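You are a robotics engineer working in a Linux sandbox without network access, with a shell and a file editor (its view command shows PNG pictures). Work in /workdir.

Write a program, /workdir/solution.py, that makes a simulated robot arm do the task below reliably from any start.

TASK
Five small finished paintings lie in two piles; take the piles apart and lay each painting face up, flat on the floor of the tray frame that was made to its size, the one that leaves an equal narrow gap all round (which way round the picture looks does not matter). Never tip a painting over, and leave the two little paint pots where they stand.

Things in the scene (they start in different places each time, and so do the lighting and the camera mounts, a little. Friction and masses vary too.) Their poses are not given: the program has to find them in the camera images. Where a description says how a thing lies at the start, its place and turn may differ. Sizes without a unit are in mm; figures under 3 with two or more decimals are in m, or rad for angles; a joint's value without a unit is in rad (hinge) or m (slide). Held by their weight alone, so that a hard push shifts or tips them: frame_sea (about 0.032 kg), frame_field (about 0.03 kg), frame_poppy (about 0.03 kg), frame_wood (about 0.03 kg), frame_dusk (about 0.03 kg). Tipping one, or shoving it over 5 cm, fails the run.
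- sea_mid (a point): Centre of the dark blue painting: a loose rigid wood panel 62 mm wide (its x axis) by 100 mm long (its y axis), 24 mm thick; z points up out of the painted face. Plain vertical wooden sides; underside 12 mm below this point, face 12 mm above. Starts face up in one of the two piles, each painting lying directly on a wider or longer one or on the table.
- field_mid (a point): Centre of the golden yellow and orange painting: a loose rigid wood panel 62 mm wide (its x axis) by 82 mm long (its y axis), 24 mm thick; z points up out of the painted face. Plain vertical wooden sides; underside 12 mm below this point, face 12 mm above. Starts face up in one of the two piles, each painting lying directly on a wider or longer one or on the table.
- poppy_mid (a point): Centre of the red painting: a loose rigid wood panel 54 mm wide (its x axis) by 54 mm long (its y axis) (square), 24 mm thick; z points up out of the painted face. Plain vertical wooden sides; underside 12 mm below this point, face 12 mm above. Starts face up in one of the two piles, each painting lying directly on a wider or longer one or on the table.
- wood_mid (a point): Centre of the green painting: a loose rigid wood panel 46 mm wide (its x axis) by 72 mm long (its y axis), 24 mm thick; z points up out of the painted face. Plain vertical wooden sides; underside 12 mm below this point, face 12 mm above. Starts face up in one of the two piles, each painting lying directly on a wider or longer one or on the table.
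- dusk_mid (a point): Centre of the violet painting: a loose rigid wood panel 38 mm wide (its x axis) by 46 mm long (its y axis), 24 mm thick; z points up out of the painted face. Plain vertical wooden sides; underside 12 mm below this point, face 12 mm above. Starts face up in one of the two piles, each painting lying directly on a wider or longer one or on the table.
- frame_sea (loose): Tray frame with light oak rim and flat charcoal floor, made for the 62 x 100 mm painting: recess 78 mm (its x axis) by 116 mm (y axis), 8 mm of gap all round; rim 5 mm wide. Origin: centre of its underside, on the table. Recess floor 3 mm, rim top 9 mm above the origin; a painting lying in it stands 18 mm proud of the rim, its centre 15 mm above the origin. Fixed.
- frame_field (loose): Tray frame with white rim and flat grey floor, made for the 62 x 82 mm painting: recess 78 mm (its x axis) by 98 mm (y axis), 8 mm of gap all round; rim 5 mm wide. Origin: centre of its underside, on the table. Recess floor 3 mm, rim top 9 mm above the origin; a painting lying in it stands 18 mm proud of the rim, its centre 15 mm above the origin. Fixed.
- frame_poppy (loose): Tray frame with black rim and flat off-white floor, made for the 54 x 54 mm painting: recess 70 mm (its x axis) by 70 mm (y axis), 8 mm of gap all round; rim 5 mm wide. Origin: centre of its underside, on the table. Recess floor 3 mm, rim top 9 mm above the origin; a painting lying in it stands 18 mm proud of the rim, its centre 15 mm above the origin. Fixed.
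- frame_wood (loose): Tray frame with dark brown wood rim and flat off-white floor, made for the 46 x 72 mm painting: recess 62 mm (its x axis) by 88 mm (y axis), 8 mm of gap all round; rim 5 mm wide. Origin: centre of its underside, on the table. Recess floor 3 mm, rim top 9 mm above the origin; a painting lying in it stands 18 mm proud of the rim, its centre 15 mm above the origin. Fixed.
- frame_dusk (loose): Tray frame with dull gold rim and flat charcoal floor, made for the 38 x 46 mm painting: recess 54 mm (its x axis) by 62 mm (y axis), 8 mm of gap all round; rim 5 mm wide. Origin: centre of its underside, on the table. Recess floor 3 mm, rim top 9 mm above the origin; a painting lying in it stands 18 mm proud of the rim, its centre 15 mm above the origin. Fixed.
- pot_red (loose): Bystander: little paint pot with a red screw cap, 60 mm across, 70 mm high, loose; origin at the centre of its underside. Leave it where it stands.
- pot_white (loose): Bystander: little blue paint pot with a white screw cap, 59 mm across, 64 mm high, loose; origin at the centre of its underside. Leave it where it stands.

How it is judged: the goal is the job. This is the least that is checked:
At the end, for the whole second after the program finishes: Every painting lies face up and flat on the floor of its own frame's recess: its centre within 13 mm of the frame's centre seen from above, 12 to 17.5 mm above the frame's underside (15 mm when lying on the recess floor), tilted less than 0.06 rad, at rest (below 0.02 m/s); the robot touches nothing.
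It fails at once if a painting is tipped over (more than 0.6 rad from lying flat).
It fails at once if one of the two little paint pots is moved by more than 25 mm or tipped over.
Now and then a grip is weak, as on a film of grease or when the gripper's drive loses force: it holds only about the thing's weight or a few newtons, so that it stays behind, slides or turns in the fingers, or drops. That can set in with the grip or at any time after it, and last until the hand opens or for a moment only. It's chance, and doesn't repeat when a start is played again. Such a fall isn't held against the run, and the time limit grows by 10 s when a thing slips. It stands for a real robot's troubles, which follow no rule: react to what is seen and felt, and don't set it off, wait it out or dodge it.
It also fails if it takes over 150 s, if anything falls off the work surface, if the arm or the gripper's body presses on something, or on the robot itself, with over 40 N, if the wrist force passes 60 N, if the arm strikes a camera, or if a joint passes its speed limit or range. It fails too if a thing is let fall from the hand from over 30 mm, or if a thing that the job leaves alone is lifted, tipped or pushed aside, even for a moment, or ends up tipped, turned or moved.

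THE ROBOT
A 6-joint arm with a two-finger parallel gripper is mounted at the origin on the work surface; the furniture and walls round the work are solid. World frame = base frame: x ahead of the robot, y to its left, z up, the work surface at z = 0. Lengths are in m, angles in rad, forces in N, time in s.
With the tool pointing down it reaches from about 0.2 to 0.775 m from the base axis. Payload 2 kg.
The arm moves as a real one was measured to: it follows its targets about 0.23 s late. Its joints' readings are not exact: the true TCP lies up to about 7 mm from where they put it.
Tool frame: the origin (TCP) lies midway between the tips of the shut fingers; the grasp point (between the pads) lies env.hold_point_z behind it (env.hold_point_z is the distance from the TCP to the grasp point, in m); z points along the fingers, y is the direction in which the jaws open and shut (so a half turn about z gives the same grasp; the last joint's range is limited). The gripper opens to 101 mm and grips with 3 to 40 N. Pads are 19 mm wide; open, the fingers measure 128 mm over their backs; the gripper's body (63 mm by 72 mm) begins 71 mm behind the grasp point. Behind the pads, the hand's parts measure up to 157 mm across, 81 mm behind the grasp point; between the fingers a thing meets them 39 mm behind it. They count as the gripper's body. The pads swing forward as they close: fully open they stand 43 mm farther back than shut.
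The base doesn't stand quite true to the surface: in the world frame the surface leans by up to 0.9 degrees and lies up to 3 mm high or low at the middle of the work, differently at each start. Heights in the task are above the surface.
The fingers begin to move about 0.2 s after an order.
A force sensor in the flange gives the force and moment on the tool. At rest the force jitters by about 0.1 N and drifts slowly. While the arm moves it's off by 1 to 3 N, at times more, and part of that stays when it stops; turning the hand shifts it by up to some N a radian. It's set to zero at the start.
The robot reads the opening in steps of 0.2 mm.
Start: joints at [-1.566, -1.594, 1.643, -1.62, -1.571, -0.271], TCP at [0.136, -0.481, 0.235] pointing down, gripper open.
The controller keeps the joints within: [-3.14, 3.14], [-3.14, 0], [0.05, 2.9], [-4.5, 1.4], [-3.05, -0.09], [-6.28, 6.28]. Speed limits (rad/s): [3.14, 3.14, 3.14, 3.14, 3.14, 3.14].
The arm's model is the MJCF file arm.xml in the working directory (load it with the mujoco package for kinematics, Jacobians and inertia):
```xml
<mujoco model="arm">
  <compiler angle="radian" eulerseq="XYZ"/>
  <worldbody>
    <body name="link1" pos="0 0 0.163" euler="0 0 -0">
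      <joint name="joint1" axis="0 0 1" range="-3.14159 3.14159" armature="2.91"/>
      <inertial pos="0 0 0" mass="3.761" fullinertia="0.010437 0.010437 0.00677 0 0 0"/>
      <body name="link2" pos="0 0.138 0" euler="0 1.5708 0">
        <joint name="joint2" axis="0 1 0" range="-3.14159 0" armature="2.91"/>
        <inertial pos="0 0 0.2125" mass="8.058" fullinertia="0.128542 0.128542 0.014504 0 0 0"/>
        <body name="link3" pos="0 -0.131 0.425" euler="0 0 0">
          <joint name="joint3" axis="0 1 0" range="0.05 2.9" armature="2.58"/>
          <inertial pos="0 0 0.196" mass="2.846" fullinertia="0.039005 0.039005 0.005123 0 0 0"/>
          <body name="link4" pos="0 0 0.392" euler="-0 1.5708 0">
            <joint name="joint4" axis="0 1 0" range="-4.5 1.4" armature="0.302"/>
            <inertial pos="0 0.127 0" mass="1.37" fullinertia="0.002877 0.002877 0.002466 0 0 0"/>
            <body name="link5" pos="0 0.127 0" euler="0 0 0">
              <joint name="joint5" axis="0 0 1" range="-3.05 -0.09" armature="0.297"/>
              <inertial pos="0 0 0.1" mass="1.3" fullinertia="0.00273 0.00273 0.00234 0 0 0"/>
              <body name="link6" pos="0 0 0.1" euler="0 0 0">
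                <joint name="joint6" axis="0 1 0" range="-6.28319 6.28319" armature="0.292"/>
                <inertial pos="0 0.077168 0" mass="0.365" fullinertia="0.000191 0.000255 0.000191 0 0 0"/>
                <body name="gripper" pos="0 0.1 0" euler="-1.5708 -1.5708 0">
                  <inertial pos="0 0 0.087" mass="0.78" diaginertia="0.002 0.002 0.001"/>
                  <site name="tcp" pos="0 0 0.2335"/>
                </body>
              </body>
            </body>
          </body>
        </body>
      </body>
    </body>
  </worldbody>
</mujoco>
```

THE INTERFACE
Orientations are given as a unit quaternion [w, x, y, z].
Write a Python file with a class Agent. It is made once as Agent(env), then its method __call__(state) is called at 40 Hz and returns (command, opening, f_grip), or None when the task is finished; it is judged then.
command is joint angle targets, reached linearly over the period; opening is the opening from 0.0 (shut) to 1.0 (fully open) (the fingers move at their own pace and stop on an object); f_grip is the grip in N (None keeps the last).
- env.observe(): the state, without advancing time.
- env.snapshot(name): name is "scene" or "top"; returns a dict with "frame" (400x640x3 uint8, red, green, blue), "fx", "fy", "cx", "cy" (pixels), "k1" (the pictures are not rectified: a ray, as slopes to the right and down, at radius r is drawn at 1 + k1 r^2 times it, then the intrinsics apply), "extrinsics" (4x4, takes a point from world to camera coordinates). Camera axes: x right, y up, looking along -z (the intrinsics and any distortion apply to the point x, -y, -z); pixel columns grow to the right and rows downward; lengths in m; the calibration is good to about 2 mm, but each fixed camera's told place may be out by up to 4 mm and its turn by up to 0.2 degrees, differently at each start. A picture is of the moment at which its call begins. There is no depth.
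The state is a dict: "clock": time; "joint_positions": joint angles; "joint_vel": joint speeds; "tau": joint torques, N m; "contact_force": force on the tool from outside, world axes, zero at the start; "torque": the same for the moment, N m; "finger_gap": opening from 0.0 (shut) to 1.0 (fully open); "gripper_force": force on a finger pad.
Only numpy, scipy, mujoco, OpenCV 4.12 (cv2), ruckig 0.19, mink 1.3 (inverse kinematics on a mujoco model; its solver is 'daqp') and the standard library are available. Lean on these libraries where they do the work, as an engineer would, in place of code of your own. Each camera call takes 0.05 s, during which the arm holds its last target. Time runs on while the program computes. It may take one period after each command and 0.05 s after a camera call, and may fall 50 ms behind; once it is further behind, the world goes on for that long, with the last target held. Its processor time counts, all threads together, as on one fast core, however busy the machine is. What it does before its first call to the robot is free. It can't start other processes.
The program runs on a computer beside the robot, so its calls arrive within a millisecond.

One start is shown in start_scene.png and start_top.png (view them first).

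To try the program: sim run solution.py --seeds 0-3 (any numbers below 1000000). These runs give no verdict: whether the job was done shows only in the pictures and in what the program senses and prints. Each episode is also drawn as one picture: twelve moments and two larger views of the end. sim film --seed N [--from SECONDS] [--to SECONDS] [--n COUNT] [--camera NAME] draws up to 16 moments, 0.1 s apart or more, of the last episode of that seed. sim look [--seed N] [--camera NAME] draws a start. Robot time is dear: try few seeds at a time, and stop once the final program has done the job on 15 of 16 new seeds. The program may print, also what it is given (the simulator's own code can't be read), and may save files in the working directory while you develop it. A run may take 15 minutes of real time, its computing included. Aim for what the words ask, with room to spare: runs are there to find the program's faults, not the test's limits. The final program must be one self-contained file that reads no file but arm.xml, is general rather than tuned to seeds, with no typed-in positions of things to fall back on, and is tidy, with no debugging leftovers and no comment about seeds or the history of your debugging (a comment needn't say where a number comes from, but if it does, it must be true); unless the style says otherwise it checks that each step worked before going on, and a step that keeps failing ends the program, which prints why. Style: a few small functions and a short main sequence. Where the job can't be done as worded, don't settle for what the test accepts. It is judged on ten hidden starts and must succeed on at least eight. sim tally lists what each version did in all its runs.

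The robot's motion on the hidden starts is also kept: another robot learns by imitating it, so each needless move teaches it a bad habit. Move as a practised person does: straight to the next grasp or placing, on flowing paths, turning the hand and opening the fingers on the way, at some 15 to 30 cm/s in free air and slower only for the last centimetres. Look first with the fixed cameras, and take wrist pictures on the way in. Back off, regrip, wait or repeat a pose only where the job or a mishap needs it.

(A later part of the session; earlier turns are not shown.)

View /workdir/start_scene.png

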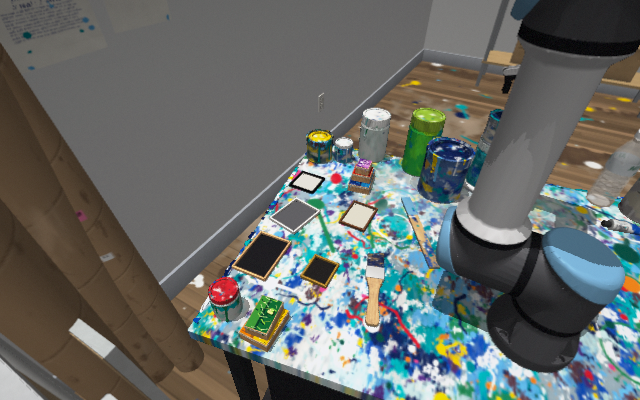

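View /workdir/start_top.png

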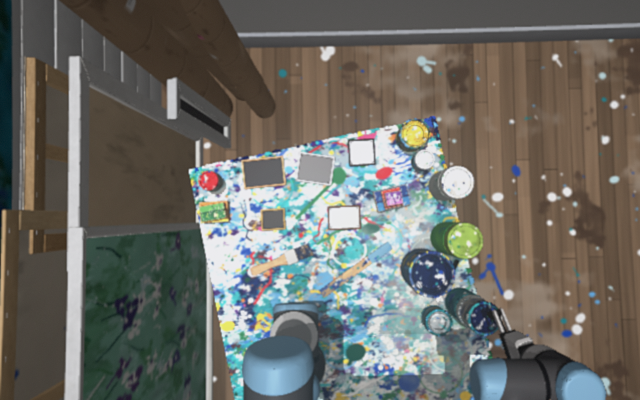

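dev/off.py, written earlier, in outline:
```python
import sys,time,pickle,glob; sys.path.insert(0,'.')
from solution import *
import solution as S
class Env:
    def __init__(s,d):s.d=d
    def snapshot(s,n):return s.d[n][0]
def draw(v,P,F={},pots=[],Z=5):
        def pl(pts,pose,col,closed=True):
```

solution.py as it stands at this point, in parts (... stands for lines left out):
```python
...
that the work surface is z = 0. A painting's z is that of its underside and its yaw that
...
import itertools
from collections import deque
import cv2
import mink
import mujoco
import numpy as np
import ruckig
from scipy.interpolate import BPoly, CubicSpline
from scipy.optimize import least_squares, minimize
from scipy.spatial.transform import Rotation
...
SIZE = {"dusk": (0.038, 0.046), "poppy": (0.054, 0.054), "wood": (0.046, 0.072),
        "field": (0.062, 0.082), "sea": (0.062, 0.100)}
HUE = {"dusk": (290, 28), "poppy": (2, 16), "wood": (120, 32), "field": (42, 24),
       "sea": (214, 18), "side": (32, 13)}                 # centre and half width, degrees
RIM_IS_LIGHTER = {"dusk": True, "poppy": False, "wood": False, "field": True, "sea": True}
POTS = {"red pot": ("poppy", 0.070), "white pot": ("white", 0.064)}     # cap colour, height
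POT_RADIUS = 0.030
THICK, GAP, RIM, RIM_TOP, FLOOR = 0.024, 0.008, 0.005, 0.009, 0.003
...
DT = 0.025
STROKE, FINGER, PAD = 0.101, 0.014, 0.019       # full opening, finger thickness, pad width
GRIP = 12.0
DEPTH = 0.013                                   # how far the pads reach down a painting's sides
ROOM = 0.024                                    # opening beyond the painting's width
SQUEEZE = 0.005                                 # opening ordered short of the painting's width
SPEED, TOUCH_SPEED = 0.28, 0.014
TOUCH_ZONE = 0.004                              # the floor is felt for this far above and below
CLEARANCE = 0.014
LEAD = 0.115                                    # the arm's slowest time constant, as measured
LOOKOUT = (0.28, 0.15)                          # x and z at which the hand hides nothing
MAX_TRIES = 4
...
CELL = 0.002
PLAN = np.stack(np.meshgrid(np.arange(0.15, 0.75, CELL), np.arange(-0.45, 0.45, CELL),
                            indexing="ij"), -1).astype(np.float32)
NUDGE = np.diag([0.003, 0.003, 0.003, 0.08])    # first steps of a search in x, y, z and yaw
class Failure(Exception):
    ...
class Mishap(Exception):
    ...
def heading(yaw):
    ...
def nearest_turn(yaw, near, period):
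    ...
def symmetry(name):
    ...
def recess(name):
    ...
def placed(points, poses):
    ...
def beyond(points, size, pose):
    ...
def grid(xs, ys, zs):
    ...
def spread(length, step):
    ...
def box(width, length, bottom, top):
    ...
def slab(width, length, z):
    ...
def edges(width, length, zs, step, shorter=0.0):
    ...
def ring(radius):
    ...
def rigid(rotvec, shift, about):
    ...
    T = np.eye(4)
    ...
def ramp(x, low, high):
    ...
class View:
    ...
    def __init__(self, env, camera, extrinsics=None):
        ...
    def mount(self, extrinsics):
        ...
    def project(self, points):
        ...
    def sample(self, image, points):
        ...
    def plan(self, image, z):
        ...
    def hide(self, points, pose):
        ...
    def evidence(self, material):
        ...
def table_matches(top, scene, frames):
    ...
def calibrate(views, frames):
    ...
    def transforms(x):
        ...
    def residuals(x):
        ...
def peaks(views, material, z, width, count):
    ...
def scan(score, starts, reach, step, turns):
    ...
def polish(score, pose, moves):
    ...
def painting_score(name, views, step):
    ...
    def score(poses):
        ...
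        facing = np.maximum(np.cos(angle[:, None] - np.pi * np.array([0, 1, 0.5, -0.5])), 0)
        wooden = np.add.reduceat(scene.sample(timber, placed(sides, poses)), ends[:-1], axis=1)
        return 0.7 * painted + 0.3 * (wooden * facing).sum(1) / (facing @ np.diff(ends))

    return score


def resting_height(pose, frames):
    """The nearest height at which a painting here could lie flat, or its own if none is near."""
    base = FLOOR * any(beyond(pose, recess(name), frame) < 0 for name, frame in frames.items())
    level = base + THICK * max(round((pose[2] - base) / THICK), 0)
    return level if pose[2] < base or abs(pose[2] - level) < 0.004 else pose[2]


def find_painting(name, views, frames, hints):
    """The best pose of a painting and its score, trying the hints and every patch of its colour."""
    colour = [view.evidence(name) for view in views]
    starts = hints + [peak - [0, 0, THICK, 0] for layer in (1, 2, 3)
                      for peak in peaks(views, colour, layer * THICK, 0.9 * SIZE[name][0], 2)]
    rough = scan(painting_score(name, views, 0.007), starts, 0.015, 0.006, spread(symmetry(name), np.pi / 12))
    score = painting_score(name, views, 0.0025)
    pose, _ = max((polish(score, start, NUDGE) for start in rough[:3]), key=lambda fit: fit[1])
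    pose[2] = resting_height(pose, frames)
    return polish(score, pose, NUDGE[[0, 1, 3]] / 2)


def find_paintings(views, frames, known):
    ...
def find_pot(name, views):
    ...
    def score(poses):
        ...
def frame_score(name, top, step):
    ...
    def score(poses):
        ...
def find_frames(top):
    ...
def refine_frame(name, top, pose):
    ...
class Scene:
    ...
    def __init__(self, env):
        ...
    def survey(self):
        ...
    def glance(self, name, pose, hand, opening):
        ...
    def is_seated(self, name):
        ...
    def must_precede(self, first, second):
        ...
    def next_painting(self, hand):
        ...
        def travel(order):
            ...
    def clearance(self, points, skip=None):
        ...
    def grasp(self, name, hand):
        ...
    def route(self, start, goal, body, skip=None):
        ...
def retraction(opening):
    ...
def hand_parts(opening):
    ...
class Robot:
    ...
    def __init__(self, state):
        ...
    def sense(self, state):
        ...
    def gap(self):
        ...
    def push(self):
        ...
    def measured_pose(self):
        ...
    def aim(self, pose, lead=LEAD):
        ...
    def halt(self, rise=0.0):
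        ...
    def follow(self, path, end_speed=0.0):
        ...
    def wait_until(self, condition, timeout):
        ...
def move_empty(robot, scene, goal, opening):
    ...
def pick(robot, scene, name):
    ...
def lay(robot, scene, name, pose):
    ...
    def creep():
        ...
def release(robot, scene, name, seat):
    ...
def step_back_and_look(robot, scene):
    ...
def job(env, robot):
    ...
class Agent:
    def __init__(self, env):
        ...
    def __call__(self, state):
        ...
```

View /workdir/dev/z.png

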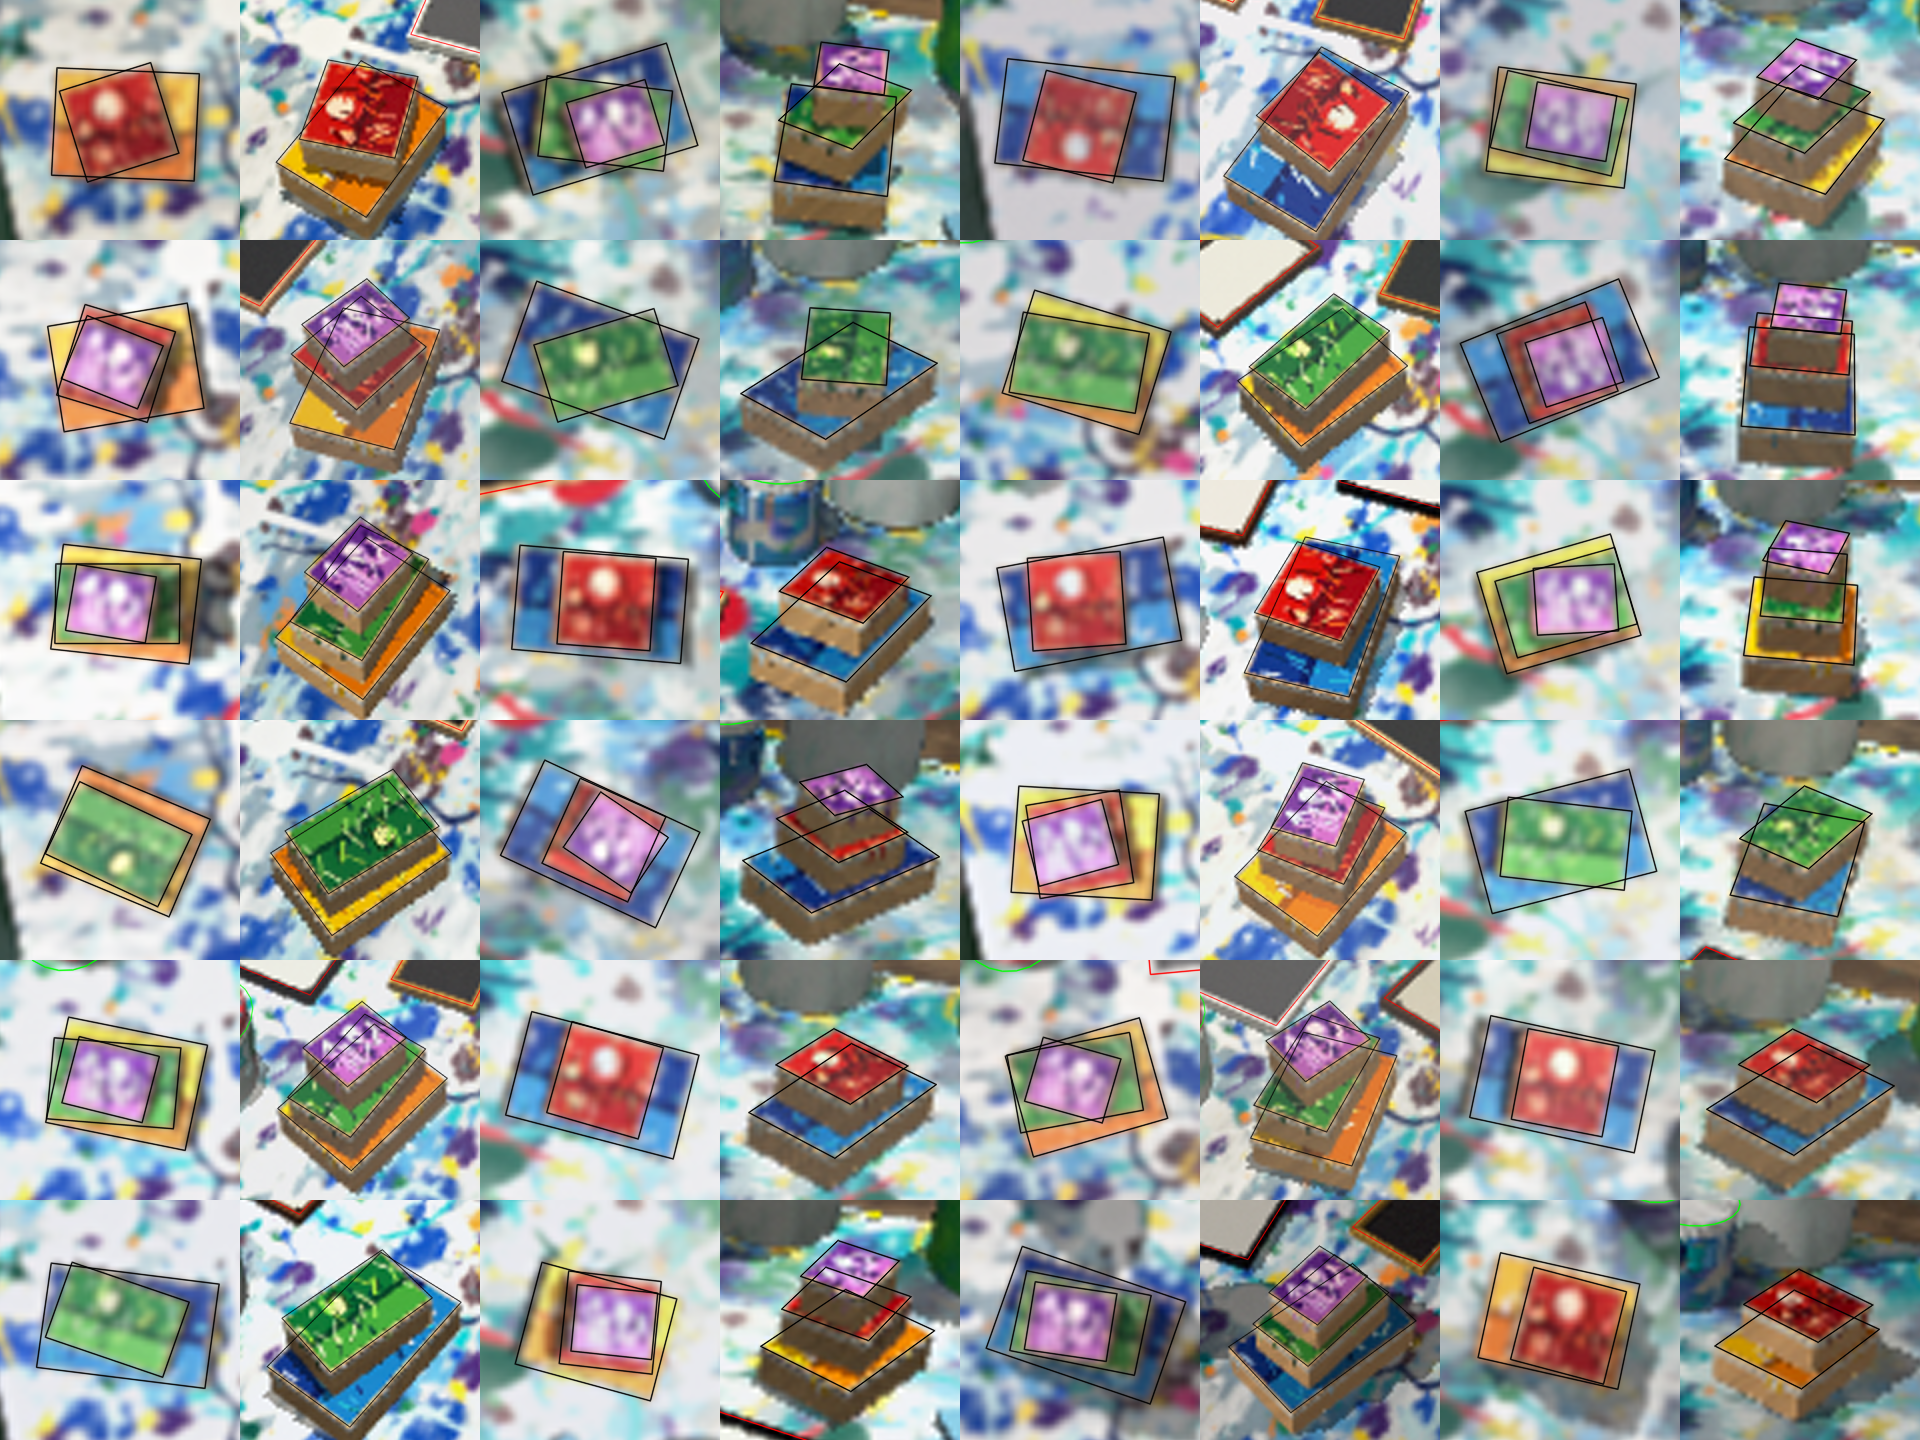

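```bash
cd /workdir; python - <<'E'
s=open('solution.py').read()
s=s.replace('''def resting_height(pose, frames):
    """The nearest height at which a painting here could lie flat, or its own if none is near."""
    base = FLOOR * any(beyond(pose, recess(name), frame) < 0 for name, frame in frames.items())
    level = base + THICK * max(round((pose[2] - base) / THICK), 0)
    return level if pose[2] < base or abs(pose[2] - level) < 0.004 else pose[2]
''','''def resting_height(pose, frames):
    """The nearest height at which a painting could lie flat at this place."""
    base = FLOOR * any(beyond(pose, recess(name), frame) < 0 for name, frame in frames.items())
    return base + THICK * max(round((pose[2] - base) / THICK), 0)
''').replace('''    pose, _ = max((polish(score, start, NUDGE) for start in rough[:3]), key=lambda fit: fit[1])
    pose[2] = resting_height(pose, frames)
''','''    pose, fit = max((polish(score, start, NUDGE) for start in rough[:3]), key=lambda result: result[1])
    level = resting_height(pose, frames)
    propped_up = fit > 0.5 and pose[2] > 0 and abs(pose[2] - level) > 0.004     # needs a clear sight
    if not propped_up:
        pose[2] = level
''')
open('solution.py','w').write(s)
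E
cat > dev/wrap.py <<'E'
import sys,pickle,time,numpy as np,types
S=types.ModuleType('sol');exec(open('/workdir/solution.py').read(),S.__dict__)
PROBE=True
np.set_printoptions(precision=1,suppress=True,linewidth=200)
def rel(p,f,per):
    d=p-f;return np.array([S.heading(f[3])@d*1e3,S.heading(f[3]+np.pi/2)@d*1e3,d[2]*1e3,np.degrees(S.nearest_turn(d[3],0,per))])
class Env:
    def __init__(s,e):s.e=e;s.shots=[];s.t=0
    def observe(s):return s.e.observe()
    def snapshot(s,n):r=s.e.snapshot(n);s.shots.append((s.t,n,r));return r
class Agent(S.Agent):
    def __init__(a,env):
        a.env=Env(env);a.log=[];a.ev=[];a.sc=None
        g,sv,ini=S.Scene.glance,S.Scene.survey,S.Scene.__init__
        def init(s,e):
            ini(s,e);a.sc=s;a.first=dict(s.paintings);a.ev.append(('init',dict(s.paintings),dict(s.frames),s.pots,s.mounts,s.table))
        def glance(s,n,p,h,o):
            r=g(s,n,p,h,o);print('%.1f'%a.env.t,n,rel(r[0],p,9)[:2],'fit %.2f gap %.1f'%(r[1],a.robot.gap()*1e3),'dz %.1f'%((h[2]-(p[2]+S.THICK-S.DEPTH-S.retraction(S.SIZE[n][0])))*1e3))
            a.ev.append(('glance',len(a.env.shots)-1,n,p,h,o,r));return r
        def survey(s):
            f0=dict(s.frames);sv(s);a.ev.append(('survey',len(a.env.shots)-2,dict(s.paintings),dict(s.frames)))
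            print('survey',*['%s%s'%(n,rel(p,s.frames[n],S.symmetry(n))) for n,p in s.paintings.items()],'frames moved',np.array([np.linalg.norm((f0[n]-s.frames[n])[:2])*1e3 for n in f0]))
        S.Scene.glance,S.Scene.survey,S.Scene.__init__=glance,survey,init
        super().__init__(a.env);a.steps=a.both(a.steps)
    def both(a,g):
        yield from g
        r=a.robot;print('done %.1f'%r.state['clock'])
        if PROBE:
          for n in('sea','field'):
            yield from S.move_empty(r,a.sc,np.r_[a.first[n][:2],.008-S.retraction(.04),r.pose[3]],.04)
            while r.push()<3 and r.pose[2]>-.03:r.aim(r.pose-[0,0,.0002,0]);yield
            r.halt(.002);print('probe',r.pose[:2]*1e3,'z %.1f'%((r.pose[2]-.002+S.retraction(.04))*1e3));yield from r.wait_until(lambda:False,.3)
    def __call__(a,st):
        a.env.t=st['clock'];out=super().__call__(st);r=a.robot
        a.log.append((st,r.pose.copy(),r.measured_pose(),r.opening,r.push()))
        if out is None:
            f='logs/r%d.pkl'%(time.time_ns()//1000%10**10);print(f);pickle.dump((a.log,a.ev,a.env.shots),open(f,'wb'))
        return out
E
sim run dev/wrap.py --seeds 0-1
```

```text
seed 0: ran (36.13 s, 2.08 s of it while the program computed)
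  peaks (forces smoothed over 0.04 s; joint_speed as a share of its limit): {'wrist_N': 23.9, 'joint_speed': 0.34}
  printed:
    4.2 wood [-1.6  1. ] fit 0.50 gap 46.1 dz 0.0
    6.3 wood [-0.8  0.5] fit 0.47 gap 51.1 dz 1.5
    8.6 dusk [-1.8  0.1] fit 0.26 gap 37.7 dz 0.0
    10.7 dusk [0.  7.5] fit 0.47 gap 42.9 dz 0.8
    10.7 s: the dusk painting may not lie in its frame; looking again
    survey dusk[ 0.   1.   3.  -0.2] poppy[-308.8   57.5   24.   -21.3] wood[-1.5  0.9  3.  -3.1] field[-144.5  392.4    0.     6.5] sea[-107.3 -375.3    0.   -16.3] frames moved [1.2 0.  1.3 0.  0. ]
    15.1 poppy [-1.4  1. ] fit 0.33 gap 54.0 dz 0.0
    17.5 poppy [1.6 2.4] fit 0.59 gap 58.9 dz 0.9
    19.4 sea [1.7 0.3] fit 0.37 gap 61.8 dz 0.0
    22.1 sea [-0.6 -0.4] fit 0.42 gap 66.9 dz 1.4
    23.9 field [-1.1  0.1] fit 0.40 gap 62.0 dz 0.0
    26.6 field [1.6 1.2] fit 0.39 gap 66.9 dz 2.5
    survey dusk[ 0.   1.   3.  -0.4] poppy[-1.6  1.2  3.   1.1] wood[-1.5  1.1  3.  -3. ] field[ 0.6  0.5  3.  -0.7] sea[-1.1 -2.4  3.  -0.1] frames moved [0.  1.  0.1 1.7 1.2]
    all five paintings lie in their frames
    done 28.9
    probe [ 441.3 -266.4] z 6.8
    probe [435.7 189.3] z 5.4
    logs/r2467144319.pkl
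seed 1: ran (38.71 s, 1.96 s of it while the program computed)
  peaks (forces smoothed over 0.04 s; joint_speed as a share of its limit): {'wrist_N': 24.49, 'joint_speed': 0.34}
  printed:
    3.8 dusk [ 2.9 -1. ] fit 0.52 gap 37.7 dz 0.0
    4.3 s: the dusk painting slipped from the fingers; looking again
    survey dusk[-200.3 -344.2   48.     7.1] poppy[-267.   -94.7   24.    11. ] wood[  -9.  -171.5   24.    -8.3] field[ 39.7 138.1   0.  -14.3] sea[-204.5  -79.1    0.    10.4] frames moved [0.  0.1 0.  0.2 0.2]
    8.7 dusk [-1.2 -0.4] fit 0.52 gap 37.7 dz 0.0
    11.2 dusk [-3.4 -0.7] fit 0.45 gap 42.6 dz 6.6
    13.2 poppy [-4.1  0.1] fit 0.44 gap 53.7 dz 0.0
    15.6 poppy [0.9 2.9] fit 0.58 gap 58.9 dz 0.8
    17.8 field [-0.7  0.3] fit 0.38 gap 61.8 dz 0.0
    19.8 field [1.7 1.7] fit 0.54 gap 66.9 dz 0.1
    22.3 wood [2.1 0.6] fit 0.44 gap 45.8 dz 0.0
    24.4 wood [0.4 4.7] fit 0.51 gap 50.9 dz -0.7
    26.3 sea [ 2.4 -0.1] fit 0.53 gap 62.1 dz 0.0
    28.5 sea [-2.2  0.3] fit 0.50 gap 67.1 dz 0.5
    survey dusk[-2.  -0.9  3.  -0.6] poppy[-3.5  1.3  3.   0.2] wood[ 0.8  0.6  3.  -0.1] field[0.7 4.  7.3 0.2] sea[-2.3 -0.5  3.   1.9] frames moved [1.5 1.1 0.8 0.8 0.1]
    all five paintings lie in their frames
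    done 30.8
    probe [ 422.6 -282. ] z 4.6
    probe [431.9 218.8] z 3.7
    logs/r2481689722.pkl
seed 0 drawn, picture: /workdir/pics/film_15_0.png
seed 1 drawn, picture: /workdir/pics/film_15_1.png
2 run
```

View /workdir/pics/film_15_1.png

```bash
cd /workdir; cat > dev/gl.py <<'E'
import sys; sys.path.insert(0,'dev')
from off import *
class E1:
    def __init__(s,x):s.x=x
    def snapshot(s,n):return s.x
rows=[]
for f in sys.argv[1:]:
    log,ev,shots=pickle.load(open(f,'rb'));mounts=ev[0][4];r=[]
    for e in ev:
        if e[0]!='glance':continue
        _,i,n,p,h,o,res=e;v=View(E1(shots[i][2]),'scene',mounts['scene'])
        for part in hand_parts(o):v.hide(part,h)
        im=draw(v,{n:res[0]})
        m=cv2.resize(v.clear,None,fx=5,fy=5,interpolation=0);im[cv2.Canny(np.uint8(m*255),9,9)>0]=(255,0,255)
        u,w=[int(a[0]*5) for a in v.project(np.array([p[:3]+[0,0,.03]]))];k=int(130/np.linalg.norm(v.origin-p[:3]))
        r.append(cv2.resize(im[w-k:w+k,u-k:u+k],(320,320),interpolation=cv2.INTER_AREA))
    r=(r+[r[0]*0]*12)[:12];rows+=[np.hstack(r[:6]),np.hstack(r[6:])]
cv2.imwrite('dev/z.png',np.vstack(rows)[...,::-1])
E
python dev/gl.py logs/r2467144319.pkl logs/r2481689722.pkl
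cat > dev/tr.py <<'E'
import sys,pickle,numpy as np
np.set_printoptions(precision=1,suppress=True,linewidth=200)
log,ev,shots=pickle.load(open(sys.argv[1],'rb'))
for st,p,m,o,push in log:
    if float(sys.argv[2])<=st['clock']<=float(sys.argv[3]):print('%.3f'%st['clock'],p[:3]*1e3,m[:3]*1e3,st['contact_force'],'op %.1f gap %.1f gf %.1f push %.1f'%(o*1e3,st['finger_gap']*101,st['gripper_force'],push))
E
python dev/tr.py logs/r2481689722.pkl 3 4.8; echo;  python dev/tr.py logs/r2481689722.pkl 10.2 11.5
```

View /workdir/dev/z.png

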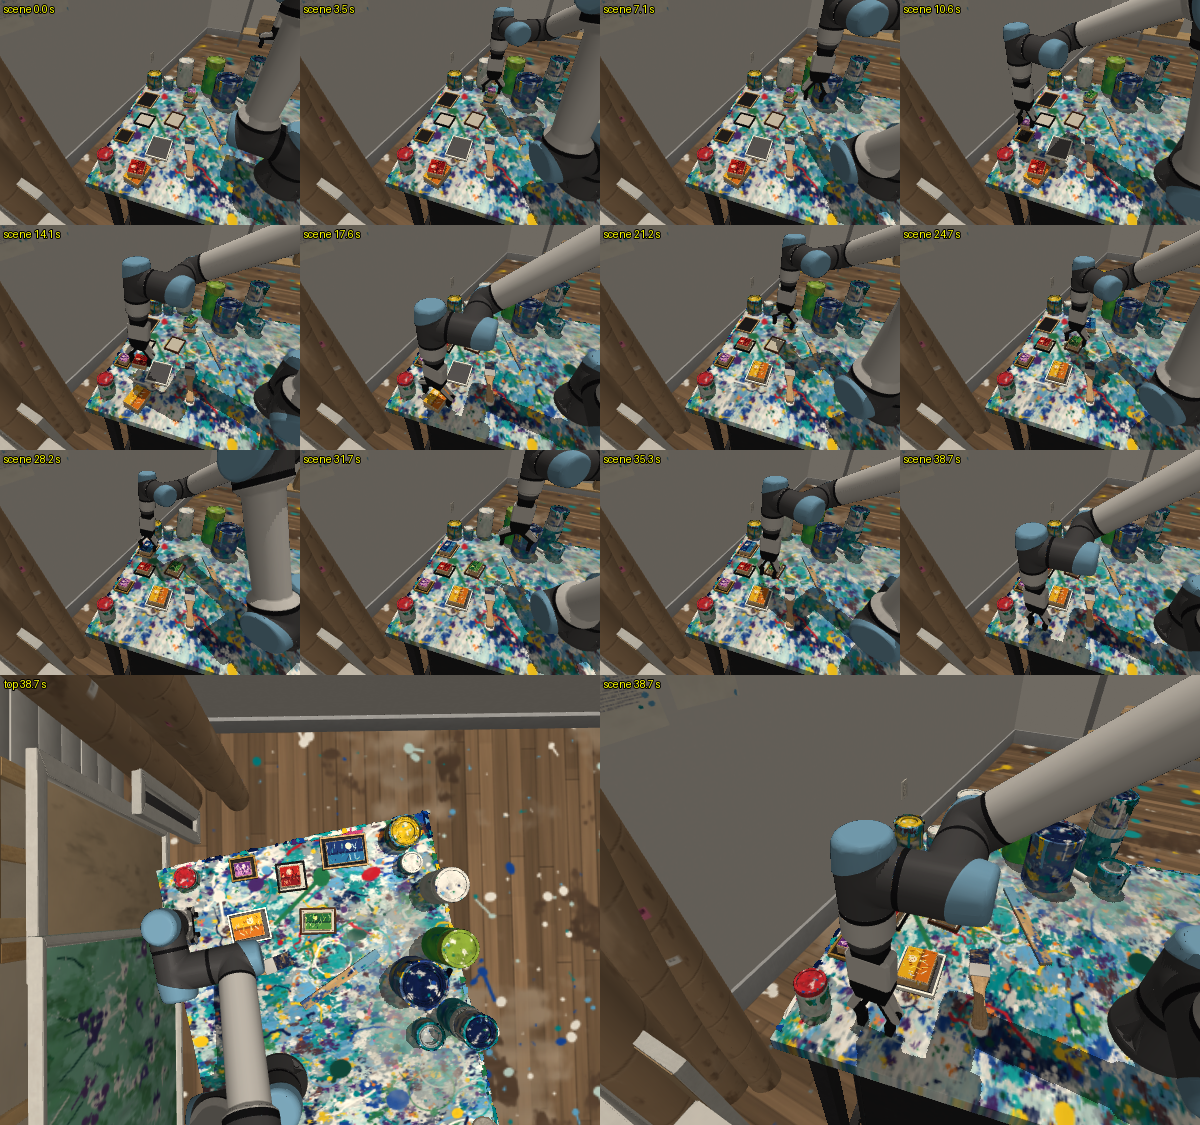

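```text
3.017 [ 420.5 -282.4   80.9] [ 419.9 -282.7  106.3] [ 1.   0.4 -0.4] op 62.0 gap 62.0 gf 0.0 push -0.9
3.042 [ 420.6 -282.4   77. ] [ 420.2 -282.5  100.8] [ 0.2 -0.1 -0.9] op 62.0 gap 62.0 gf 0.0 push -1.3
3.067 [ 420.6 -282.4   73.4] [ 420.3 -282.4   95.5] [-0.5  0.4 -0.5] op 62.0 gap 62.0 gf 0.0 push -0.6
3.092 [ 420.6 -282.4   70.2] [ 420.4 -282.3   90.6] [-0.   0.7 -2.1] op 62.0 gap 62.0 gf 0.0 push -2.0
3.117 [ 420.6 -282.4   67.2] [ 420.5 -282.2   86. ] [ 1.5  0.2 -0.1] op 62.0 gap 62.0 gf 0.0 push 0.1
3.142 [ 420.6 -282.4   64.5] [ 420.5 -282.2   81.7] [ 0.4  0.9 -0.2] op 62.0 gap 62.0 gf 0.0 push 0.1
3.167 [ 420.6 -282.4   62.2] [ 420.6 -282.2   77.8] [ 0.   0.3 -0.3] op 62.0 gap 62.0 gf 0.0 push 0.0
3.192 [ 420.6 -282.4   60.2] [ 420.6 -282.2   74.1] [ 0.7 -0.  -1.3] op 62.0 gap 62.0 gf 0.0 push -0.9
3.217 [ 420.6 -282.4   58.5] [ 420.5 -282.1   70.8] [ 0.9  0.9 -0.8] op 62.0 gap 62.0 gf 0.0 push -0.4
3.242 [ 420.6 -282.4   57.1] [ 420.5 -282.2   67.8] [ 0.3  1.  -1.7] op 62.0 gap 62.0 gf 0.0 push -1.2
3.267 [ 420.6 -282.4   56. ] [ 420.5 -282.2   65.1] [-0.   0.5 -0.6] op 62.0 gap 62.0 gf 0.0 push 0.0
3.292 [ 420.6 -282.4   55.2] [ 420.5 -282.2   62.7] [ 0.7  0.9 -0.8] op 62.0 gap 62.0 gf 0.0 push -0.1
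3.317 [ 420.6 -282.4   54.7] [ 420.5 -282.2   60.6] [-0.2  0.6 -0.4] op 62.0 gap 62.0 gf 0.0 push 0.3
3.342 [ 420.6 -282.4   54.5] [ 420.5 -282.2   58.8] [-0.5  0.6 -1. ] op 62.0 gap 62.0 gf 0.0 push -0.3
3.367 [ 420.6 -282.4   54.4] [ 420.5 -282.2   57.4] [-0.3  0.9 -0.4] op 62.0 gap 62.0 gf 0.0 push 0.3
3.392 [ 420.6 -282.4   54.4] [ 420.5 -282.2   56.3] [ 0.2  0.  -0.2] op 62.0 gap 62.0 gf 0.0 push 0.3
3.417 [ 420.6 -282.4   54.4] [ 420.5 -282.2   55.5] [0.8 0.8 0.3] op 33.0 gap 62.0 gf 0.0 push 0.8
3.442 [ 420.6 -282.4   54.4] [ 420.5 -282.2   54.8] [0.2 0.3 0.4] op 33.0 gap 62.0 gf 0.0 push 0.9
3.467 [ 420.6 -282.4   54.4] [ 420.5 -282.2   54.5] [0.4 0.4 0.2] op 33.0 gap 62.0 gf 0.0 push 0.8
3.492 [ 420.6 -282.4   54.4] [ 420.5 -282.2   54.3] [ 0.6  0.5 -0.2] op 33.0 gap 62.0 gf 0.0 push 0.2
3.517 [ 420.6 -282.4   54.4] [ 420.5 -282.3   54.2] [ 0.5  0.8 -0. ] op 33.0 gap 62.0 gf 0.0 push 0.3
3.542 [ 420.6 -282.4   54.4] [ 420.6 -282.3   54.1] [ 0.6  0.8 -0.4] op 33.0 gap 62.0 gf 0.0 push -0.1
3.567 [ 420.6 -282.4   54.4] [ 420.6 -282.3   54.1] [ 0.7  0.8 -0.3] op 33.0 gap 62.0 gf 0.0 push -0.0
3.592 [ 420.6 -282.4   54.4] [ 420.6 -282.3   54.1] [ 0.9  1.  -0.2] op 33.0 gap 62.0 gf 0.0 push 0.0
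3.617 [ 420.6 -282.4   54.4] [ 420.6 -282.3   54.2] [ 1.   1.  -0.2] op 33.0 gap 62.0 gf 0.0 push 0.0
3.642 [ 420.6 -282.4   54.4] [ 420.6 -282.4   54.2] [ 1.2  0.9 -0.5] op 33.0 gap 59.9 gf 0.0 push -0.2
3.667 [ 420.6 -282.4   54.4] [ 420.6 -282.4   54.2] [ 0.7  0.9 -0.4] op 33.0 gap 57.0 gf 0.0 push -0.2
3.692 [ 420.6 -282.4   54.4] [ 420.6 -282.4   54.2] [ 0.8  0.7 -0.4] op 33.0 gap 53.7 gf 0.0 push -0.2
3.717 [ 420.6 -282.4   54.4] [ 420.6 -282.4   54.3] [ 0.7  0.7 -0.4] op 33.0 gap 50.6 gf 0.0 push -0.2
3.742 [ 420.6 -282.4   54.4] [ 420.6 -282.4   54.3] [ 0.9  1.  -0.4] op 33.0 gap 47.4 gf 0.0 push -0.0
3.767 [ 420.6 -282.4   54.4] [ 420.6 -282.4   54.3] [ 0.6  1.1 -0.8] op 33.0 gap 44.3 gf 0.0 push -0.4
3.792 [ 420.6 -282.4   54.4] [ 420.6 -282.4   54.3] [ 0.5  0.9 -0.3] op 33.0 gap 41.0 gf 0.1 push 0.1
3.817 [ 420.6 -282.4   54.4] [ 420.6 -282.4   54.3] [-0.2  0.6  1.7] op 33.0 gap 37.9 gf 2.5 push 2.1
3.842 [ 423.4 -281.6   54.4] [ 423.4 -281.7   54.5] [ 0.7  1.1 -0. ] op 33.0 gap 37.7 gf 12.5 push 0.3
3.917 [ 423.4 -281.6   54.5] [ 423.4 -281.6   54.4] [0.7 1.  0.5] op 33.0 gap 37.7 gf 12.5 push 0.9
3.942 [ 423.4 -281.6   54.7] [ 423.4 -281.6   54.4] [0.8 0.8 0.4] op 33.0 gap 37.7 gf 12.5 push 0.7
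3.967 [ 423.4 -281.6   55.2] [ 423.4 -281.6   54.4] [1.  0.7 0.3] op 33.0 gap 37.7 gf 12.5 push 0.6
3.992 [ 423.4 -281.6   56. ] [ 423.4 -281.6   54.5] [ 0.6  0.7 -0.3] op 33.0 gap 37.7 gf 12.4 push 0.0
4.017 [ 423.4 -281.6   57.1] [ 423.4 -281.6   54.5] [ 0.4  0.9 -1.1] op 33.0 gap 37.9 gf 6.2 push -0.8
4.042 [ 423.4 -281.5   58.7] [ 423.3 -281.5   54.6] [ 0.3  1.3 -1.1] op 33.0 gap 37.9 gf 4.0 push -0.8
4.067 [ 423.4 -281.4   60.8] [ 423.3 -281.5   54.9] [ 0.8  1.4 -1.1] op 33.0 gap 38.1 gf 3.2 push -0.8
4.092 [ 423.6 -281.1   63.4] [ 423.3 -281.5   55.4] [ 0.6  1.1 -1.9] op 33.0 gap 38.1 gf 2.9 push -1.6
4.117 [ 423.9 -280.4   66.3] [ 423.3 -281.4   56.2] [ 1.   0.5 -1.1] op 33.0 gap 38.1 gf 2.8 push -0.7
4.142 [ 424.5 -278.9   69.5] [ 423.3 -281.3   57.3] [ 0.6  1.1 -1. ] op 33.0 gap 38.1 gf 2.7 push -0.4
4.167 [ 425.5 -276.5   72.6] [ 423.3 -281.2   58.9] [-0.3  0.4 -1.3] op 33.0 gap 38.1 gf 2.6 push -0.3
4.192 [ 426.9 -273.1   75.2] [ 423.3 -281.    60.9] [-0.3 -0.9 -1.6] op 33.0 gap 38.1 gf 2.4 push -0.5
4.217 [ 428.6 -268.9   77.5] [ 423.5 -280.6   63.3] [-0.5 -1.1 -1.6] op 33.0 gap 38.1 gf 2.2 push -0.4
4.242 [ 430.6 -264.1   79.3] [ 424.  -279.6   66. ] [-0.3 -0.9 -1. ] op 33.0 gap 37.9 gf 2.4 push 0.1
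4.267 [ 432.8 -258.8   80.9] [ 424.7 -278.1   68.8] [ 0.  -1.3 -0.3] op 33.0 gap 37.9 gf 2.6 push 0.8
4.292 [ 435.2 -253.1   82.2] [ 425.7 -275.8   71.6] [-0.3 -0.9  0.3] op 33.0 gap 37.9 gf 2.6 push 1.4
4.317 [ 437.6 -247.2   83.4] [ 427.1 -272.7   74.2] [ 0.4 -1.6  0. ] op 33.0 gap 35.4 gf 0.0 push 1.1
4.342 [ 428.8 -268.9   86.5] [ 428.8 -268.9   76.5] [-0.3 -1.1  0.4] op 45.4 gap 33.4 gf 0.0 push 1.5
4.367 [ 428.8 -268.9   86.5] [ 430.7 -264.4   78.5] [ 0.5 -1.4  2.2] op 45.4 gap 33.1 gf 0.0 push 3.2
4.392 [ 428.8 -268.9   86.5] [ 432.8 -259.5   80.2] [ 0.2 -0.4  1.6] op 45.4 gap 33.1 gf 0.0 push 2.3
4.417 [ 428.8 -268.9   86.5] [ 434.5 -255.3   81.6] [2.8 5.3 0.7] op 45.4 gap 32.9 gf 0.0 push 0.8
4.442 [ 428.8 -268.9   86.5] [ 435.2 -253.7   82.8] [1.6 3.  0.5] op 45.4 gap 32.9 gf 0.0 push 0.3
4.467 [ 428.8 -268.9   86.5] [ 435.1 -253.9   83.7] [ 0.8  1.7 -0.1] op 45.4 gap 32.9 gf 0.0 push -0.3
4.492 [ 428.8 -268.9   86.5] [ 434.7 -255.1   84.3] [0.9 1.4 0.3] op 45.4 gap 32.9 gf 0.0 push -0.0
4.517 [ 428.8 -268.9   86.5] [ 434.1 -256.6   84.8] [0.9 0.9 0.1] op 45.4 gap 32.9 gf 0.0 push -0.2
4.542 [ 428.8 -268.9   86.5] [ 433.4 -258.3   85.2] [0.6 0.6 0.1] op 45.4 gap 32.9 gf 0.0 push -0.2
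4.567 [ 428.8 -268.9   86.5] [ 432.7 -259.8   85.4] [1.  0.6 0.1] op 45.4 gap 35.1 gf 0.0 push -0.2
4.592 [ 428.8 -268.9   86.6] [ 432.1 -261.3   85.6] [-0.1 -0.   0.4] op 45.4 gap 38.1 gf 0.0 push 0.1
4.617 [ 428.8 -268.9   86.8] [ 431.6 -262.5   85.8] [0.1 0.  0.5] op 45.4 gap 41.2 gf 0.0 push 0.0
4.642 [ 428.8 -268.9   87.3] [ 431.1 -263.6   85.9] [ 0.7 -0.1  0.6] op 45.4 gap 44.3 gf 0.0 push 0.2
4.667 [ 428.8 -268.9   88.1] [ 430.7 -264.6   86. ] [ 0.4  0.3 -0.5] op 45.4 gap 45.2 gf 0.0 push -0.8
4.692 [ 428.8 -268.9   89.2] [ 430.3 -265.3   86.2] [ 0.5  0.1 -0.6] op 45.4 gap 45.3 gf 0.0 push -0.8
4.717 [ 428.8 -268.9   90.9] [ 430.  -266.    86.4] [ 0.4  0.7 -0.6] op 45.4 gap 45.3 gf 0.0 push -0.8
4.742 [ 428.8 -268.9   93. ] [ 429.8 -266.5   86.8] [ 0.9  0.7 -0.6] op 45.4 gap 45.3 gf 0.0 push -0.7
4.767 [ 428.8 -268.8   95.6] [ 429.6 -266.9   87.3] [ 0.4  0.9 -0.4] op 45.4 gap 45.3 gf 0.0 push -0.4
4.792 [ 428.7 -268.8   98.7] [ 429.4 -267.2   88.2] [ 0.4  0.6 -0.5] op 45.4 gap 45.3 gf 0.0 push -0.3

10.208 [546.2  13.2  82.6] [532.8 -19.9  86.2] [ 0.  -1.4  0.3] op 33.0 gap 37.4 gf 16.5 push 0.5
10.233 [548.8  19.6  81.7] [535.4 -13.5  85.6] [ 0.  -0.3  1.5] op 33.0 gap 37.4 gf 16.5 push 1.7
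10.258 [551.3  26.   80.6] [538.  -7.  85.] [ 0.9 -0.9  1.3] op 33.0 gap 37.4 gf 16.5 push 1.2
10.283 [553.9  32.3  79.4] [540.6  -0.6  84.3] [ 1.1 -1.1 -0. ] op 33.0 gap 37.4 gf 16.5 push -0.1
10.308 [556.5  38.7  78. ] [543.2   5.8  83.5] [ 1.5 -1.2  0. ] op 33.0 gap 37.4 gf 16.5 push -0.1
10.333 [559.   44.9  76.5] [545.8  12.2  82.7] [ 0.9 -0.9 -1.2] op 33.0 gap 37.4 gf 16.5 push -1.3
10.358 [561.6  51.2  74.7] [548.5  18.6  81.7] [ 1.1 -0.3 -0.1] op 33.0 gap 37.4 gf 16.5 push -0.2
10.383 [564.   57.2  72.6] [551.   25.   80.7] [ 0.1 -0.2 -0.1] op 33.0 gap 37.4 gf 16.5 push -0.2
10.408 [566.3  62.9  70.2] [553.6  31.3  79.5] [ 0.  -0.8 -0.5] op 33.0 gap 37.4 gf 16.5 push -0.5
10.433 [568.5  68.3  67.5] [556.2  37.6  78.1] [-0.1  0.   1. ] op 33.0 gap 37.4 gf 16.5 push 0.8
10.458 [570.5  73.2  64.5] [558.8  43.9  76.6] [ 0.5 -0.1  0.2] op 33.0 gap 37.4 gf 16.5 push 0.1
10.483 [572.2  77.5  61.1] [561.3  50.   74.8] [ 1.2 -0.4  0.7] op 33.0 gap 37.4 gf 16.5 push 0.6
10.508 [573.7  81.1  57.3] [563.7  56.   72.7] [ 1.  -1.1 -0.8] op 33.0 gap 37.4 gf 16.6 push -0.8
10.533 [574.9  84.   53.2] [566.   61.7  70.4] [-0.4  0.1 -1. ] op 33.0 gap 37.4 gf 16.6 push -0.9
10.558 [575.8  86.2  48.9] [568.2  67.   67.7] [ 0.  -0.4 -1. ] op 33.0 gap 37.4 gf 16.6 push -0.9
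10.583 [576.4  87.7  44.7] [570.1  71.8  64.7] [ 0.6  1.8 -0.3] op 33.0 gap 37.4 gf 16.6 push -0.1
10.608 [576.8  88.7  40.6] [571.9  76.1  61.3] [ 1.6  0.3 -0.8] op 33.0 gap 37.4 gf 16.6 push -0.4
10.633 [577.1  89.4  36.8] [573.3  79.8  57.7] [ 0.2  1.1 -0.7] op 33.0 gap 37.4 gf 16.6 push -0.3
10.658 [577.3  89.8  33.2] [574.5  82.9  53.7] [-0.1  0.3  0. ] op 33.0 gap 37.4 gf 16.6 push 0.4
10.683 [577.4  90.1  29.9] [575.4  85.3  49.6] [-0.6 -0.1 -0.1] op 33.0 gap 37.4 gf 16.6 push 0.3
10.708 [577.4  90.2  27. ] [576.   87.1  45.5] [0.2 0.1 0.5] op 33.0 gap 37.4 gf 16.6 push 0.7
10.733 [577.5  90.3  24.3] [576.5  88.4  41.5] [-0.2  0.6 -1.1] op 33.0 gap 37.4 gf 16.6 push -0.6
10.758 [577.5  90.4  21.9] [576.8  89.3  37.7] [-0.6  1.  -1.9] op 33.0 gap 37.4 gf 16.6 push -1.2
10.783 [577.5  90.4  19.9] [577.   89.9  34.1] [ 0.7  2.  -1.2] op 33.0 gap 37.4 gf 16.6 push -0.4
10.808 [577.5  90.4  18.1] [577.2  90.3  30.7] [-0.6  0.9 -1.6] op 33.0 gap 37.4 gf 16.6 push -0.8
10.833 [577.5  90.4  16.7] [577.2  90.5  27.7] [-0.9  1.4 -0.8] op 33.0 gap 37.4 gf 16.6 push -0.0
10.858 [577.5  90.4  15.6] [577.3  90.7  24.9] [-0.3  1.1 -0.4] op 33.0 gap 37.4 gf 16.6 push 0.4
10.883 [577.5  90.4  14.8] [577.3  90.7  22.5] [ 0.1 -0.3 -1.4] op 33.0 gap 37.4 gf 16.6 push -0.6
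10.908 [577.5  90.4  14.2] [577.3  90.7  20.3] [-0.3  0.4 -1. ] op 33.0 gap 37.4 gf 16.6 push -0.1
10.933 [577.5  90.4  13.7] [577.3  90.7  18.6] [-0.3 -0.  -0.8] op 33.0 gap 37.4 gf 16.6 push 0.1
10.958 [577.5  90.4  13.4] [577.3  90.7  17.1] [-0.8  0.6  1.8] op 33.0 gap 37.4 gf 16.9 push 2.7
10.983 [577.4  90.7  16. ] [577.4  90.7  16. ] [-1.5  1.9  9.2] op 61.4 gap 37.4 gf 17.6 push 10.1
11.008 [577.4  90.7  16. ] [577.7  90.7  15.4] [-1.   1.8  8.7] op 61.4 gap 37.4 gf 17.6 push 9.6
11.033 [577.4  90.7  16. ] [577.9  90.7  14.8] [-0.7  2.3  9. ] op 61.4 gap 37.4 gf 17.7 push 9.8
11.058 [577.4  90.7  16. ] [577.9  90.7  14.4] [-0.6  2.5  8.2] op 61.4 gap 37.4 gf 17.7 push 8.8
11.083 [577.4  90.7  16. ] [577.9  90.7  14.3] [-0.7  2.4  8.5] op 61.4 gap 37.4 gf 17.7 push 7.8
11.108 [577.4  90.7  16. ] [577.9  90.7  14.4] [0.  1.4 6.1] op 61.4 gap 37.4 gf 17.5 push 2.1
11.133 [577.4  90.7  16. ] [577.9  90.7  14.6] [0.8 0.6 3. ] op 61.4 gap 37.4 gf 17.2 push -1.5
11.158 [577.4  90.7  16. ] [577.8  90.7  14.7] [0.7 0.  0.8] op 61.4 gap 37.4 gf 17.0 push -3.7
11.183 [577.4  90.7  16. ] [577.7  90.6  14.8] [0.2 0.1 0.3] op 61.4 gap 37.4 gf 16.8 push -4.3
11.208 [577.4  90.7  16. ] [577.6  90.6  14.9] [-0.2 -0.2  0.3] op 61.4 gap 39.6 gf 0.0 push -4.2
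11.233 [577.4  90.7  16. ] [577.5  90.7  15. ] [-0.4 -0.4  0.2] op 61.4 gap 42.6 gf 0.0 push -4.3
11.308 [577.4  90.7  16.1] [577.5  90.7  15.4] [-0.2 -0.3  0. ] op 61.4 gap 52.0 gf 0.0 push -4.5
11.333 [577.4  90.7  16.3] [577.5  90.7  15.5] [-0.2 -0.1  0.2] op 61.4 gap 55.3 gf 0.0 push -1.7
11.358 [577.4  90.7  16.8] [577.5  90.7  15.6] [ 0.1 -0.2  0.2] op 61.4 gap 58.4 gf 0.0 push -0.3
11.383 [577.4  90.7  17.6] [577.5  90.7  15.7] [ 0.4 -0.2  0.2] op 61.4 gap 60.9 gf 0.0 push -0.1
11.408 [577.4  90.7  18.8] [577.5  90.7  15.8] [ 0.2 -0.3 -0.5] op 61.4 gap 61.3 gf 0.0 push -0.7
11.433 [577.4  90.7  20.5] [577.4  90.7  16. ] [-0.4 -0.4 -0.6] op 61.4 gap 61.3 gf 0.0 push -0.8
11.458 [577.4  90.7  22.6] [577.4  90.7  16.3] [ 0.  -0.3 -0.2] op 61.4 gap 61.3 gf 0.0 push -0.4
11.483 [577.4  90.7  25.2] [577.3  90.7  16.9] [ 0.1 -0.4 -0.6] op 61.4 gap 61.3 gf 0.0 push -0.9
```

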